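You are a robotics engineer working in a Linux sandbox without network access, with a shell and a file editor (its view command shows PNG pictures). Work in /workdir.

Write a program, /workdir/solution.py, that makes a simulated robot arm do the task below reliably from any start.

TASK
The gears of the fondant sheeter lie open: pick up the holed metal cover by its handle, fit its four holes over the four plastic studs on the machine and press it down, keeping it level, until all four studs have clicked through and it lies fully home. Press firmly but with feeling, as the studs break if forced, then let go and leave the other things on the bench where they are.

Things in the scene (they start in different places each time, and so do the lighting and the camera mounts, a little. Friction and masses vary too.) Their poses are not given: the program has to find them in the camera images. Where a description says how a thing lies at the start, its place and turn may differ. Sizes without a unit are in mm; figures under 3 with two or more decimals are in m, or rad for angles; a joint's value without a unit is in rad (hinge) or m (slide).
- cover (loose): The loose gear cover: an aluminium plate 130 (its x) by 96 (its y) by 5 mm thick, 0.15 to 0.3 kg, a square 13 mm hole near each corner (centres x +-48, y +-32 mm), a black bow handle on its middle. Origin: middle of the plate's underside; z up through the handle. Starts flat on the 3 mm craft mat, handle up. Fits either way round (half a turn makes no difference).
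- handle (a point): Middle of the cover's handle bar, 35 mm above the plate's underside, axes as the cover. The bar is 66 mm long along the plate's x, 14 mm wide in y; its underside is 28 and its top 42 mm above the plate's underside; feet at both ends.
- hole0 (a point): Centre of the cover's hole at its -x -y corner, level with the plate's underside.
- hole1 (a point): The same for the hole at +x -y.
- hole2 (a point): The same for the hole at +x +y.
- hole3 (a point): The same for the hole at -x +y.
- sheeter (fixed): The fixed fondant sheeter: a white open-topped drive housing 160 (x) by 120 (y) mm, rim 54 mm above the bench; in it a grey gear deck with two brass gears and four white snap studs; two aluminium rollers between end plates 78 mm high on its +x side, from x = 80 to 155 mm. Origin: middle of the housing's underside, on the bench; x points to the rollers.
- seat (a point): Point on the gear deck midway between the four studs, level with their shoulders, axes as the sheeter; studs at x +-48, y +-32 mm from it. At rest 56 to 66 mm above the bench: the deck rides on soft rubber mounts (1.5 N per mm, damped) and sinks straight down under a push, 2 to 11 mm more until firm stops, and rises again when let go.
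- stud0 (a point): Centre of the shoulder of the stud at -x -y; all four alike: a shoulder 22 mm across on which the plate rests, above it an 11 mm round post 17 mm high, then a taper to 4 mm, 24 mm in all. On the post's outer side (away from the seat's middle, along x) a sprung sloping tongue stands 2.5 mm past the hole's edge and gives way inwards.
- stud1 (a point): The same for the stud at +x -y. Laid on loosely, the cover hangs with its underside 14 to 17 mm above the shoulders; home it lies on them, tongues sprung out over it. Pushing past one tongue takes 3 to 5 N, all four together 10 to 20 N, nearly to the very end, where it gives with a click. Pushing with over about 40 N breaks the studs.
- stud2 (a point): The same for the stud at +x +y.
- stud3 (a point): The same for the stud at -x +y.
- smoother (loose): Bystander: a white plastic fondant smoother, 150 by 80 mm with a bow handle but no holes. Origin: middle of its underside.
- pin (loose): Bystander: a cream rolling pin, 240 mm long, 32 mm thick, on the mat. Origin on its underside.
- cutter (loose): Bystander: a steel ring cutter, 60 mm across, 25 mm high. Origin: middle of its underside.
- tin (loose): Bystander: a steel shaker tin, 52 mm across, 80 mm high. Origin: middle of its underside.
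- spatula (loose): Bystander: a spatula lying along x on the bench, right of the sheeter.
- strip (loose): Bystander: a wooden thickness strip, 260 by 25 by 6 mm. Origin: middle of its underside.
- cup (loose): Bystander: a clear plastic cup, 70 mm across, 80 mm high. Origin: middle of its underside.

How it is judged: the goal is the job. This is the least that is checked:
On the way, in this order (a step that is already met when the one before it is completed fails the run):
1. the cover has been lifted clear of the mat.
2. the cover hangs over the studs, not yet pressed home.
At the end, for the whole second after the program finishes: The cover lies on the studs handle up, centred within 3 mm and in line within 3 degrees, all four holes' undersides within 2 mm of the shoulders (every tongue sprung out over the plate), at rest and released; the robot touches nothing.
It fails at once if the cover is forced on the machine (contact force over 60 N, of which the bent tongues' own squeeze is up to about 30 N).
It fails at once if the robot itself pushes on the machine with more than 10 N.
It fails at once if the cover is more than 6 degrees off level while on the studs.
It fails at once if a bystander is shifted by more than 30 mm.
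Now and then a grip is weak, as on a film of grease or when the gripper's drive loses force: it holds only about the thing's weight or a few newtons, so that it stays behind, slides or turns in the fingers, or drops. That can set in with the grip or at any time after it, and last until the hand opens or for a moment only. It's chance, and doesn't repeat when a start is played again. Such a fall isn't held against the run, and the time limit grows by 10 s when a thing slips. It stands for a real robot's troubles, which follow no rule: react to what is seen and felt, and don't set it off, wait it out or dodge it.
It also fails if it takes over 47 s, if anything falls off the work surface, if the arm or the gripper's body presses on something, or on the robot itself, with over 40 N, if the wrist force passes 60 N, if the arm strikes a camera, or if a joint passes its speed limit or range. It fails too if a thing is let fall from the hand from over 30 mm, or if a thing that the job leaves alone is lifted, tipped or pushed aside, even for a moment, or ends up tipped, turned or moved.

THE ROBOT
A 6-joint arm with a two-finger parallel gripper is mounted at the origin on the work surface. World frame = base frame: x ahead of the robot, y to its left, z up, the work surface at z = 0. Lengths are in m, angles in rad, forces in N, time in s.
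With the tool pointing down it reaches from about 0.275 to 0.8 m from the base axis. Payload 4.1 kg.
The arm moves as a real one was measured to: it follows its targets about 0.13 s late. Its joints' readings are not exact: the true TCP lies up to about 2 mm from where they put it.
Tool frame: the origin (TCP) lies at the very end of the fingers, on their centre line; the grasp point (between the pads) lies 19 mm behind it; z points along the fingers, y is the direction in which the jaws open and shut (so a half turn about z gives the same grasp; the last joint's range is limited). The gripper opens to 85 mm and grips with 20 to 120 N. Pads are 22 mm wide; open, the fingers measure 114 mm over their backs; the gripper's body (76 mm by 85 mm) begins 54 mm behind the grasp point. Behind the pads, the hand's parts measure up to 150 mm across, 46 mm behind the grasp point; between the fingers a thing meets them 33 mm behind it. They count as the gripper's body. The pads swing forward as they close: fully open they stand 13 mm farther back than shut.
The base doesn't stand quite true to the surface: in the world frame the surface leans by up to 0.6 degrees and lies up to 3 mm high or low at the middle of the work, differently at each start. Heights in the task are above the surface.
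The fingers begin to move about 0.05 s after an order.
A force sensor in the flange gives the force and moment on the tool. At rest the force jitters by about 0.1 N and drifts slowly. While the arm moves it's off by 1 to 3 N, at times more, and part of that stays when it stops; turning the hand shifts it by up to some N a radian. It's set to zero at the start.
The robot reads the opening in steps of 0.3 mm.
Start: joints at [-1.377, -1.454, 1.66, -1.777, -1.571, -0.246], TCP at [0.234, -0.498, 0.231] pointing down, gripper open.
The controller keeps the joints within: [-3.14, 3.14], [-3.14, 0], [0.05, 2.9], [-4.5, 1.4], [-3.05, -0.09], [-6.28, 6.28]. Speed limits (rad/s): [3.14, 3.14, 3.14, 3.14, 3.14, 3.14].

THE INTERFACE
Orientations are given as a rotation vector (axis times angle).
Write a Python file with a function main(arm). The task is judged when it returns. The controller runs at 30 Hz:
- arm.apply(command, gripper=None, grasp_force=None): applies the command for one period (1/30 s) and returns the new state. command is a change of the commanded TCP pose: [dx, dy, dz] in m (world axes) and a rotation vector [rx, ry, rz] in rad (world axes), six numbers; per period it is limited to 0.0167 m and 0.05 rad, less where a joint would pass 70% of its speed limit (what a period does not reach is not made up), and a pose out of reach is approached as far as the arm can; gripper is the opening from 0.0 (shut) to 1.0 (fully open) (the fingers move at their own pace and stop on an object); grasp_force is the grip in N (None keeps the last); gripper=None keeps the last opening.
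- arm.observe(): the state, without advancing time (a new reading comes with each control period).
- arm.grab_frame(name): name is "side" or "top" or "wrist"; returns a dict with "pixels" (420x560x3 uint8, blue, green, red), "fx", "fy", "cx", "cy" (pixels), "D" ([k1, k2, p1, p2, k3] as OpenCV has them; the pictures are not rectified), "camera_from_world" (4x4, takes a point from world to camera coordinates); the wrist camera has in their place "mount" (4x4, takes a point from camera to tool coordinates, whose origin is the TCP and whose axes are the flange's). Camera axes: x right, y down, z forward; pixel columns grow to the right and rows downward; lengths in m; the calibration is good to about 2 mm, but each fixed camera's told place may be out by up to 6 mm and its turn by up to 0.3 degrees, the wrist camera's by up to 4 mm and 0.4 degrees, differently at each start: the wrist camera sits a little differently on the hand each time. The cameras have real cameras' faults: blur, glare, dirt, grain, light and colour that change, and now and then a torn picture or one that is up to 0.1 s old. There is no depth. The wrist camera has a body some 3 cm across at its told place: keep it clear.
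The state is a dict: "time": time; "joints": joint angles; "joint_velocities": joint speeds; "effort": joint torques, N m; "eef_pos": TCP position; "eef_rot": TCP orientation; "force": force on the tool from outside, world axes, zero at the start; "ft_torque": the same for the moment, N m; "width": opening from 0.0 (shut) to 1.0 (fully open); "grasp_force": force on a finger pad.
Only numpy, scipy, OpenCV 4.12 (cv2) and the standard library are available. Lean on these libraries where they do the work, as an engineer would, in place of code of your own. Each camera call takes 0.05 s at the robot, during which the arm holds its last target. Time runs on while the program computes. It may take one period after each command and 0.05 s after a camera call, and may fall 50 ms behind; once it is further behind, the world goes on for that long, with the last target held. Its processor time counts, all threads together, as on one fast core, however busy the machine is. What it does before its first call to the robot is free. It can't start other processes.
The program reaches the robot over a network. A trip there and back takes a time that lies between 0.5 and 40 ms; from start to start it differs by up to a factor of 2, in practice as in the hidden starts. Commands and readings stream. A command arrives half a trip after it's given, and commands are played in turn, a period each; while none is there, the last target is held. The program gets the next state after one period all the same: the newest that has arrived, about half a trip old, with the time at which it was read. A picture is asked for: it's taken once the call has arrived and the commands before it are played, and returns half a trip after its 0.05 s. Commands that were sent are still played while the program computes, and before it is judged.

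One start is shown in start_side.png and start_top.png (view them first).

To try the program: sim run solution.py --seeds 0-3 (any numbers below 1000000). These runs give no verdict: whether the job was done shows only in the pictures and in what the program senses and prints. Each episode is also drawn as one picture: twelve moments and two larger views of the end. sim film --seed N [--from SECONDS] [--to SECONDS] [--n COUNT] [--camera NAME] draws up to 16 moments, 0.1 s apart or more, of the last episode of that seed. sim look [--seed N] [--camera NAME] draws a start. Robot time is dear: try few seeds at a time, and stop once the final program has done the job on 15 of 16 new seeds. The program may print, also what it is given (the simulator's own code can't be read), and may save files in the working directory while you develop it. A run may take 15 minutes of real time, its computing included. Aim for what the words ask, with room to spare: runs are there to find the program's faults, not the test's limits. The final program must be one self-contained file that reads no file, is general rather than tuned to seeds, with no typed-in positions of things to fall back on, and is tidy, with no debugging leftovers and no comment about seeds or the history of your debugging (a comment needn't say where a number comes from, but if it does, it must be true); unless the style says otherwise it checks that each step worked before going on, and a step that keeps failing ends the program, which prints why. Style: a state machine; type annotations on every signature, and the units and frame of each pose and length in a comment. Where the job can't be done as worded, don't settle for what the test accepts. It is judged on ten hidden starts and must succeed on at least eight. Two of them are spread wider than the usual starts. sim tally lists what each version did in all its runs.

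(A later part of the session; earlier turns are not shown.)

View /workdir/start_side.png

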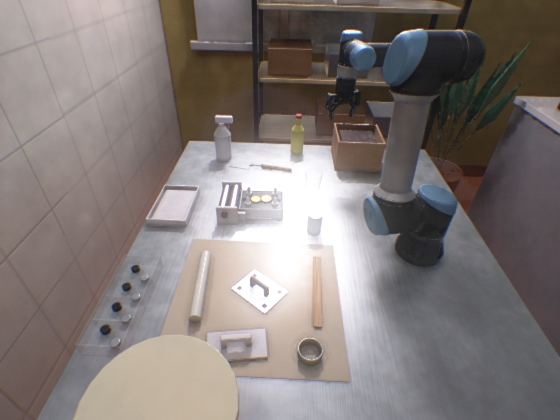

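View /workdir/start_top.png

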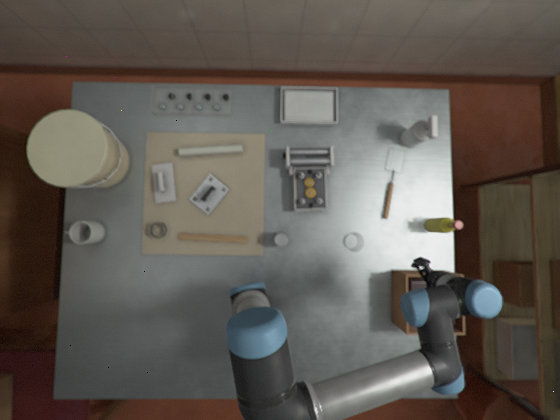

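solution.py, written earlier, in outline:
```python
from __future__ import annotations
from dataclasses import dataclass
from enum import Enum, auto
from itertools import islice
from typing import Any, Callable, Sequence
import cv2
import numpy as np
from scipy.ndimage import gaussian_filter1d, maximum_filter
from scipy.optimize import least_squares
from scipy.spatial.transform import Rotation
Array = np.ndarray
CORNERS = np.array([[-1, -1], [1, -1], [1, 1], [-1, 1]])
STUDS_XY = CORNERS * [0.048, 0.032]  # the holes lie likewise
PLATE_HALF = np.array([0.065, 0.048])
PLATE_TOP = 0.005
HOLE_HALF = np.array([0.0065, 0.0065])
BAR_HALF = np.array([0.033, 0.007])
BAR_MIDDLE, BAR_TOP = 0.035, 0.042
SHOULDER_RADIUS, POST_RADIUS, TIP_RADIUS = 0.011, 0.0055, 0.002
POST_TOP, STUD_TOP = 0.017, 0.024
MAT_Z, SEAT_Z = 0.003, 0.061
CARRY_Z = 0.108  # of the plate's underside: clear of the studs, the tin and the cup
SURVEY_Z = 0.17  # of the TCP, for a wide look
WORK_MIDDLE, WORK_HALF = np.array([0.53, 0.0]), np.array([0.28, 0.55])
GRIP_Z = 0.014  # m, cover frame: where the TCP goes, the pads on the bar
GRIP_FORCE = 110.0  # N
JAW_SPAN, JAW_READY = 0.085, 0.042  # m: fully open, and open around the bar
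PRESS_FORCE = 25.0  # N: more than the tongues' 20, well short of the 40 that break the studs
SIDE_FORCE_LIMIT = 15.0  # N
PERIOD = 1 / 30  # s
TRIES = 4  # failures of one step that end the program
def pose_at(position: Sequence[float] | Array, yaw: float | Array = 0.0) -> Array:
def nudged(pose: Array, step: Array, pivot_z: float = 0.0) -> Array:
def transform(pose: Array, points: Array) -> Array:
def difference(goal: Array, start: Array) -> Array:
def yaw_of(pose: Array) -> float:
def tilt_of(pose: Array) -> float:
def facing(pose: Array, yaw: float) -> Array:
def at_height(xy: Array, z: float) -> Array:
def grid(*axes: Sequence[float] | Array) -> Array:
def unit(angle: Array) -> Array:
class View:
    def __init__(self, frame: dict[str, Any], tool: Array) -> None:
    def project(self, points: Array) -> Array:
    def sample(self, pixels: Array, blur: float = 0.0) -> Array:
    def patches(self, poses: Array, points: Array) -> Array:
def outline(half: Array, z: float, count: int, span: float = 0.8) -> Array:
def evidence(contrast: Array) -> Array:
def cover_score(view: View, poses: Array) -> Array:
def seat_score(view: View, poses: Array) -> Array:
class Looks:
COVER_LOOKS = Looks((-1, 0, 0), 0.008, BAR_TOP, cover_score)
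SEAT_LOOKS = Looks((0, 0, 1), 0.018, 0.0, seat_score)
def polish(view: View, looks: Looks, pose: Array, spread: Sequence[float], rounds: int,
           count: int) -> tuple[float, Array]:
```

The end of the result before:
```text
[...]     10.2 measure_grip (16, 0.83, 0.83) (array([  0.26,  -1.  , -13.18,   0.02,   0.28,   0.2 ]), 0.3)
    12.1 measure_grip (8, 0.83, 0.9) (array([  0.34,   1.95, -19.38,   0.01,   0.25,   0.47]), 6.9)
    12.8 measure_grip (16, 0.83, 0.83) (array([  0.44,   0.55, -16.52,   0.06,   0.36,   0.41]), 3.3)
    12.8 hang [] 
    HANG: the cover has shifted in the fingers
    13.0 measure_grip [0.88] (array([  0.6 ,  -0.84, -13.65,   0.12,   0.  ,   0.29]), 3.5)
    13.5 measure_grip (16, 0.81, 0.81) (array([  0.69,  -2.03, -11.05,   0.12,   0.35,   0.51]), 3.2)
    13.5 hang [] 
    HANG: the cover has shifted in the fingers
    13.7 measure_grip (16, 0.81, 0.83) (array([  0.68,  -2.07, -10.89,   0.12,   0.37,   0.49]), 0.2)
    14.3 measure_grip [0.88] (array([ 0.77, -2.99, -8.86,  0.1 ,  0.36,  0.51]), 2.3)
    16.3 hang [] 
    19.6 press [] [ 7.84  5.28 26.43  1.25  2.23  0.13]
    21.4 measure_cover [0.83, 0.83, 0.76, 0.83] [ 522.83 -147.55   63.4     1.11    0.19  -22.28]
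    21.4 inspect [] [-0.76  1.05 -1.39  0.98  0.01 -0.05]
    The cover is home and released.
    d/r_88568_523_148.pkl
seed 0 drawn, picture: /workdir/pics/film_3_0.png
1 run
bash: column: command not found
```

```bash
cd /workdir; cat > u.py <<'E'
import os;os.environ['OPENBLAS_NUM_THREADS']='1'
from solution import *
import pickle,glob,sys,time
np.set_printoptions(precision=2,suppress=True,linewidth=200)
def T(s):
    p=pose_at(s['eef_pos']);p[:3,:3]=Rotation.from_rotvec(s['eef_rot']).as_matrix();return p
def sh(p): return np.r_[p[:3,3]*1000,Rotation.from_matrix(p[:3,:3]).as_euler('xyz',degrees=True)]
FL=np.diag([1.,-1,-1,1]);inv=np.linalg.inv
def runs(): return sorted(glob.glob('d/r_*'),key=os.path.getmtime)
def load(f): return pickle.load(open(f,'rb'))
def ov(f,pose,model,box=(165,150,165,130),k=5,reach=1.5):
    v=View(f,T(f['s']));x,y,w,h=box
    im=cv2.resize(f['pixels'][y:y+h,x:x+w],None,fx=k,fy=k,interpolation=cv2.INTER_CUBIC)
    if pose is None: return im
    e=model((inv(pose)@v.pose)[:3,3]);m=lambda p:np.int32(((p-[x,y]+.5)*k-.5)*16)
    for p in v.project(transform(pose,e.points)): cv2.polylines(im,[m(p)],False,(0,0,255),1,cv2.LINE_AA,4)
    for p in find_edges(v,pose,e,reach)[0]: cv2.circle(im,tuple(map(int,m(p))),24,(0,255,0),-1,cv2.LINE_AA,4)
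    return im
def curve(fn,n=3):
    fr,log,seat=load(fn)
    for t,s,tg,g,ta in [l for l in log if l[0] in('hang','press')][::n]:
        print(t,round(s['time'],2),sh(inv(seat)@T(s)@FL@g),np.r_[s['force'],s['ft_torque']]-ta,round((s['eef_pos'][2]-tg[2,3])*1000,2))
E
python3 - <<'E'
from u import *
fr,log,seat=load(runs()[-1])
H=[i for i,f in enumerate(fr) if f['tag'] in('grasp','lift','hang')]
I=[ov(fr[i],T(fr[i]['s'])@FL@fr[i+1]['grip'],held_cover_edges) for i in [H[0],H[1],H[2],H[3],H[-1]]]+[ov(fr[-1],fit_cover(View(fr[-1],T(fr[-1]['s'])),seat),cover_edges,(165,125,165,130))]
cv2.imwrite('m.png',np.vstack([np.hstack(I[i:i+2]) for i in(0,2,4)]))
curve(runs()[-1])
E
OPENBLAS_NUM_THREADS=1 python3 t1.py | head -40 | cut -c1-90
```

View /workdir/m.png

```text
hang 12.24 [-0.02  2.96 37.63 -0.01  0.    0.27] [-2.72 -0.75 -2.73 -0.01  0.1   0.03] -0.17
hang 12.34 [ 0.07  2.75 37.01 -0.01 -0.02  0.25] [-2.69 -0.49 -1.73  0.04  0.1   0.03] 3.07
hang 12.44 [-0.01  1.61 33.15 -0.   -0.    0.15] [-3.08 -0.48 -2.   -0.01  0.1   0.02] 4.61
hang 12.54 [-0.18  0.45 29.22  0.    0.04  0.04] [-2.78 -0.94 -2.59 -0.03  0.12  0.02] 1.22
hang 12.64 [-0.18  0.1  28.05  0.01  0.04  0.01] [-2.74 -0.91 -2.06 -0.02  0.1   0.02] 0.06
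hang 13.03 [ 0.08 -2.77 33.56  0.11 -0.23 -0.18] [-2.67 -0.82 -2.04  0.01  0.1   0.03] -0.17
hang 13.13 [ 0.13 -2.42 32.91  0.09 -0.21 -0.16] [-3.   -1.23 -1.25 -0.05  0.12  0.02] 2.89
hang 13.23 [-0.04 -0.97 29.86  0.04 -0.07 -0.06] [-2.76 -1.06 -2.61  0.02  0.08  0.02] 1.86
hang 13.33 [-0.17 -0.17 28.2   0.02  0.02 -0.01] [-3.26 -1.37 -2.35 -0.    0.11  0.02] 0.2
hang 13.88 [-0.05 -1.22 30.59  0.01  0.4   0.2 ] [-3.22 -1.38 -2.22 -0.01  0.12  0.02] -0.17
hang 13.98 [ 0.03 -1.   30.15  0.01  0.31  0.16] [-3.34 -1.45 -1.3  -0.05  0.1   0.04] 1.72
hang 14.08 [-0.13 -0.31 28.53  0.01  0.13  0.05] [-3.17 -1.01 -2.05  0.02  0.13  0.02] 0.54
hang 14.18 [-0.17 -0.04 27.95  0.01  0.06  0.01] [-2.95 -1.22 -2.04 -0.    0.1   0.02] -0.05
hang 14.28 [-0.14  0.01 27.85  0.    0.03  0.  ] [-3.14 -1.18 -2.11 -0.01  0.13  0.02] -0.15
hang 14.45 [-0.06 -0.91 29.87 -0.01  0.01  0.01] [-3.16 -1.32 -2.   -0.01  0.1   0.02] -0.17
hang 14.55 [-0.04 -0.9  29.79 -0.01  0.01  0.01] [-0.07 -0.04  0.14 -0.    0.    0.01] 0.42
hang 14.65 [-0.04 -0.9  29.13 -0.01  0.01  0.01] [ 0.06 -0.14 -0.16  0.   -0.    0.01] 0.76
hang 14.75 [-0.06 -0.9  28.18 -0.01  0.01  0.01] [ 0.03 -0.12 -0.15 -0.01 -0.01 -0.  ] 0.81
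hang 14.85 [-0.06 -0.91 27.19 -0.01  0.01  0.01] [ 0.16 -0.15 -0.11 -0.   -0.02  0.01] 0.82
hang 14.95 [-0.06 -0.9  26.18 -0.01  0.01  0.01] [ 0.17 -0.03 -0.23  0.01 -0.    0.01] 0.81
hang 15.05 [-0.06 -0.9  25.19 -0.01  0.01  0.01] [ 0.16 -0.16  0.23 -0.   -0.02  0.01] 0.82
hang 15.15 [-0.06 -0.9  24.19 -0.01  0.01  0.01] [-0.34  0.06 -0.04  0.    0.    0.  ] 0.82
hang 15.25 [-0.06 -0.91 23.19 -0.01  0.01  0.01] [ 0.22  0.07  0.17  0.   -0.01  0.01] 0.82
hang 15.35 [-0.05 -0.95 22.2  -0.02  0.01  0.01] [-0.16 -0.82  0.14 -0.16  0.11  0.03] 0.83
hang 15.45 [-0.05 -1.01 21.2  -0.03  0.01  0.01] [-0.27 -0.88  0.34 -0.29  0.17  0.06] 0.83
hang 15.55 [-0.02 -1.05 20.24 -0.03  0.01  0.01] [-0.69 -1.63  0.72 -0.34  0.23  0.1 ] 0.87
hang 15.65 [ 0.01 -1.07 19.3  -0.03 -0.    0.01] [-0.29 -1.48  1.77 -0.32  0.27  0.1 ] 0.93
hang 15.75 [ 0.06 -1.07 18.37 -0.04 -0.01  0.02] [-0.21 -1.26  2.47 -0.32  0.25  0.12] 0.99
hang 15.85 [ 0.11 -1.08 17.43 -0.04 -0.02  0.03] [-0.8  -0.98  3.56 -0.31  0.29  0.1 ] 1.06
hang 15.95 [ 0.16 -1.09 16.51 -0.04 -0.03  0.04] [-0.86 -0.56  4.39 -0.28  0.33  0.08] 1.13
hang 16.05 [ 0.19 -1.09 15.56 -0.04 -0.04  0.04] [-1.1  -0.86  4.92 -0.26  0.37  0.08] 1.19
hang 16.15 [ 0.21 -1.1  14.6  -0.04 -0.05  0.05] [-1.07 -0.82  5.38 -0.26  0.4   0.08] 1.22
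hang 16.25 [ 0.24 -1.1  13.64 -0.04 -0.05  0.05] [-1.07 -0.91  6.17 -0.26  0.4   0.08] 1.26
press 16.35 [ 0.26 -1.1  12.67 -0.04 -0.06  0.05] [-1.53 -0.89  6.74 -0.24  0.47  0.09] 1.3
press 16.45 [ 0.28 -1.1  11.75 -0.04 -0.06  0.05] [-1.47 -0.8   7.01 -0.22  0.47  0.08] 1.18
press 16.55 [ 0.3  -1.1  10.95 -0.04 -0.07  0.05] [-1.37 -0.42  7.45 -0.2   0.47  0.08] 1.13
press 16.65 [ 0.32 -1.1  10.23 -0.04 -0.07  0.05] [-1.49 -0.48  7.89 -0.19  0.5   0.08] 1.14
press 16.75 [ 0.34 -1.1   9.52 -0.04 -0.07  0.06] [-1.63 -0.29  8.22 -0.15  0.52  0.08] 1.14
press 16.85 [ 0.34 -1.1   8.83 -0.04 -0.08  0.06] [-1.51 -0.32  8.63 -0.16  0.53  0.07] 1.14
press 16.95 [ 0.36 -1.1   8.17 -0.04 -0.08  0.06] [-1.46 -0.78  8.95 -0.15  0.55  0.07] 1.15
press 17.05 [ 0.38 -1.1   7.51 -0.04 -0.08  0.06] [-1.43 -0.63  9.5  -0.12  0.55  0.07] 1.15
press 17.15 [ 0.38 -1.1   6.88 -0.04 -0.08  0.06] [-2.03 -0.43  8.76 -0.13  0.59  0.07] 1.14
press 17.25 [ 0.34 -1.09  6.2  -0.04 -0.08  0.06] [-2.29 -0.08  8.96 -0.12  0.61  0.06] 1.12
press 17.35 [ 0.26 -1.08  5.44 -0.04 -0.06  0.06] [-1.33 -0.67  6.53 -0.23  0.43  0.06] 1.03
press 17.45 [ 0.25 -1.08  4.67 -0.04 -0.06  0.06] [-0.92 -1.11  5.33 -0.28  0.26  0.06] 1.05
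press 17.55 [ 0.27 -1.08  3.88 -0.04 -0.06  0.06] [-0.54 -1.18  5.06 -0.3   0.2   0.07] 1.11
press 17.65 [ 0.43 -1.16  3.01 -0.05 -0.08  0.05] [ 4.85 -5.28  1.27 -1.25 -1.45  0.06] 1.1
press 17.75 [ 0.9  -1.21  2.45 -0.04 -0.16  0.05] [ 4.76 -4.41  4.31 -0.89 -1.07  0.12] 1.44
press 17.85 [ 0.65 -1.31  1.43 -0.05 -0.1   0.05] [ 1.   -3.16  6.09 -0.58 -0.02  0.08] 1.29
press 17.95 [ 0.69 -1.35  0.61 -0.05 -0.09  0.06] [ 0.49 -2.66  7.55 -0.42  0.16  0.07] 1.25
press 18.05 [ 0.72 -1.37 -0.14 -0.05 -0.09  0.06] [ 0.1  -2.65  8.7  -0.35  0.29  0.07] 1.23
press 18.15 [ 0.73 -1.38 -0.82 -0.05 -0.1   0.06] [-0.39 -2.41  9.42 -0.26  0.42  0.08] 1.22
press 18.25 [ 0.74 -1.42 -1.45 -0.05 -0.1   0.06] [-2.58 -2.97 12.57 -0.31  0.87  0.08] 1.22
press 18.35 [ 0.88 -1.52 -1.69 -0.07 -0.13  0.06] [-6.71 -0.79 22.09  0.33  1.96  0.09] 1.48
press 18.45 [ 1.   -1.52 -1.74 -0.07 -0.18  0.07] [-7.84  0.14 26.28  0.57  2.23  0.07] 1.58
press 18.55 [ 0.98 -1.53 -1.74 -0.06 -0.21  0.07] [-5.41  0.18 25.1   0.49  1.69  0.09] 1.5
press 18.65 [ 0.94 -1.54 -1.72 -0.06 -0.23  0.08] [-2.14 -0.44 22.01  0.34  0.86  0.09] 1.51
press 18.75 [ 0.94 -1.55 -1.74 -0.05 -0.24  0.08] [-1.48 -0.43 22.59  0.36  0.68  0.07] 1.63
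press 18.85 [ 0.94 -1.55 -1.76 -0.05 -0.25  0.08] [-2.45 -0.01 24.88  0.5   0.94  0.05] 1.72
press 18.95 [ 0.95 -1.56 -1.77 -0.05 -0.26  0.08] [-2.96  0.29 25.71  0.56  1.07  0.07] 1.71
press 19.05 [ 0.94 -1.56 -1.77 -0.05 -0.26  0.08] [-2.17  0.02 25.05  0.52  0.91  0.06] 1.67
press 19.15 [ 0.93 -1.56 -1.76 -0.05 -0.26  0.08] [-1.45 -0.06 24.2   0.47  0.73  0.07] 1.67
press 19.25 [ 0.86 -1.54 -1.67 -0.04 -0.25  0.08] [ 2.67 -1.86 15.41 -0.01 -0.34  0.09] 0.76
press 19.35 [ 0.5  -1.58 -1.44 -0.04 -0.17  0.08] [ 1.68 -2.51  8.76 -0.2  -0.18  0.03] -0.01
press 19.45 [ 0.27 -1.57 -0.84 -0.03 -0.11  0.08] [ 1.9  -2.25  6.22 -0.24 -0.26  0.01] -0.4
press 19.55 [ 0.16 -1.57 -0.01 -0.03 -0.09  0.08] [ 2.1  -2.08  4.54 -0.21 -0.27  0.03] -0.57
1 [1.99 1.99 1.76 1.56] [2.62 1.42 1.36 1.19] [0.57 0.16] [ 0.54 -0.23] 0.37
2 [2.11 2.11 1.41 1.35] [2.44 1.36 1.36 1.21] [0.58 0.14] [ 0.45 -0.33] 0.36
3 [2.17 2.16 1.5  1.49] [2.38 1.37 1.3  1.11] [0.54 0.06] [ 0.47 -0.26] 0.35
4 [2.19 2.18 1.44 1.27] [2.54 1.28 1.25 0.98] [0.51 0.19] [ 0.49 -0.21] 0.36
5 [1.93 1.93 1.57 1.51] [2.62 1.54 1.53 1.43] [0.47 0.14] [ 0.51 -0.13] 0.34
6 [1.99 1.99 1.94 1.77] [2.43 1.45 1.35 1.33] [0.46 0.11] [ 0.52 -0.35] 0.34
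7 [2.12 2.12 1.81 1.45] [2.58 1.32 1.31 1.01] [0.57 0.12] [ 0.54 -0.23] 0.34
8 [2.28 2.28 1.48 1.32] [2.37 1.23 1.19 0.91] [0.51 0.18] [ 0.51 -0.18] 0.4
9 [2.08 2.07 1.76 1.66] [2.58 1.48 1.43 1.24] [0.6 0.1] [ 0.49 -0.18] 0.37
10 [2.4  2.4  1.76 1.53] [2.65 1.35 1.33 0.98] [0.63 0.07] [ 0.58 -0.26] 0.38
11 [2.07 2.07 1.43 1.3 ] [2.46 1.4  1.25 1.11] [0.43 0.18] [ 0.56 -0.28] 0.4
12 [2.03 1.64 1.55 1.52] [2.64 1.4  1.37 1.3 ] [0.57 0.22] [ 0.55 -0.13] 0.39
13 [1.99 1.73 1.56 1.37] [2.36 1.25 1.21 1.08] [0.59 0.11] [ 0.59 -0.31] 0.39
14 [1.69 1.68 1.67 1.58] [2.5  1.34 1.33 1.31] [ 0.64 -0.34] [ 0.52 -0.33] 0.39
15 [1.96 1.96 1.78 1.64] [2.37 1.35 1.11 0.95] [0.52 0.18] [ 0.6  -0.25] 0.39
16 [1.7  1.7  1.62 1.54] [2.45 1.43 1.31 0.97] [0.57 0.07] [ 0.49 -0.21] 0.4
17 [2.05 2.05 1.79 1.71] [2.55 1.42 1.06 0.97] [0.54 0.11] [ 0.54 -0.27] 0.39
18 [2.13 2.13 1.75 1.67] [2.66 1.78 1.61 1.6 ] [0.58 0.18] [ 0.48 -0.28] 0.39
19 [2.03 2.02 1.8  1.6 ] [2.48 1.17 1.13 0.99] [0.57 0.18] [ 0.53 -0.28] 0.37
20 [1.96 1.96 1.14 1.07] [2.33 1.31 1.28 1.09] [0.5  0.14] [ 0.52 -0.26] 0.36
21 [2.04 2.04 1.83 1.44] [2.48 1.3  1.13 0.95] [0.5  0.12] [ 0.58 -0.23] 0.4
22 [2.22 2.22 1.76 1.66] [2.57 1.36 1.11 1.02] [0.42 0.31] [ 0.46 -0.39] 0.39
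23 [1.94 1.94 1.69 1.25] [2.24 0.87 0.84 0.82] [0.53 0.24] [ 0.47 -0.27] 0.39
24 [1.78 1.78 1.71 1.41] [2.42 1.35 1.35 1.05] [0.46 0.21] [ 0.46 -0.16] 0.38
25 [1.89 1.84 1.72 1.56] [2.32 1.55 1.3  0.83] [ 0.6  -0.39] [ 0.49 -0.35] 0.4
26 [1.81 1.67 1.64 1.59] [2.48 1.44 1.28 1.05] [ 0.7  -0.28] [ 0.59 -0.27] 0.4
27 [1.81 1.61 1.43 1.35] [2.49 1.35 1.29 0.84] [0.57 0.2 ] [ 0.47 -0.22] 0.39
28 [1.93 1.5  1.41 1.31] [2.3  1.23 1.2  0.93] [0.56 0.14] [ 0.49 -0.12] 0.4
29 [2.09 2.09 1.76 1.49] [2.46 1.25 0.85 0.81] [0.56 0.08] [ 0.59 -0.32] 0.38
30 [1.97 1.89 1.89 1.62] [2.33 1.63 1.48 0.87] [ 0.62 -0.33] [ 0.5  -0.31] 0.36
31 [1.92 1.49 1.47 1.42] [2.3  1.28 1.24 0.95] [0.5  0.08] [ 0.5  -0.23] 0.42
32 [1.76 1.65 1.53 1.53] [1.98 1.03 0.95 0.81] [0.6 0.2] [ 0.61 -0.29] 0.4
33 [1.92 1.92 1.91 1.8 ] [2.55 1.43 1.41 1.35] [0.48 0.23] [ 0.59 -0.2 ] 0.4
34 [2.15 2.15 1.64 1.61] [2.52 1.55 1.46 1.36] [0.48 0.19] [ 0.46 -0.22] 0.41
35 [2.01 2.01 1.57 1.55] [2.31 1.56 1.25 1.22] [0.47 0.16] [ 0.49 -0.32] 0.39
36 [1.93 1.93 1.68 1.63] [2.45 1.34 1.34 1.34] [0.55 0.1 ] [ 0.46 -0.17] 0.4
37 [2.16 2.16 1.71 1.65] [2.57 1.49 1.24 1.11] [0.54 0.06] [ 0.44 -0.29] 0.4
38 [1.86 1.86 1.69 1.59] [2.44 1.42 1.4  1.36] [0.59 0.16] [ 0.52 -0.34] 0.4
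39 [1.51 1.19 1.16 1.14] [2.05 1.61 0.94 0.86] [0.54 0.09] [ 0.6  -0.28] 0.37
40 [2.24 2.24 1.72 1.46] [2.49 1.35 1.27 1.18] [0.45 0.14] [ 0.51 -0.32] 0.38
```

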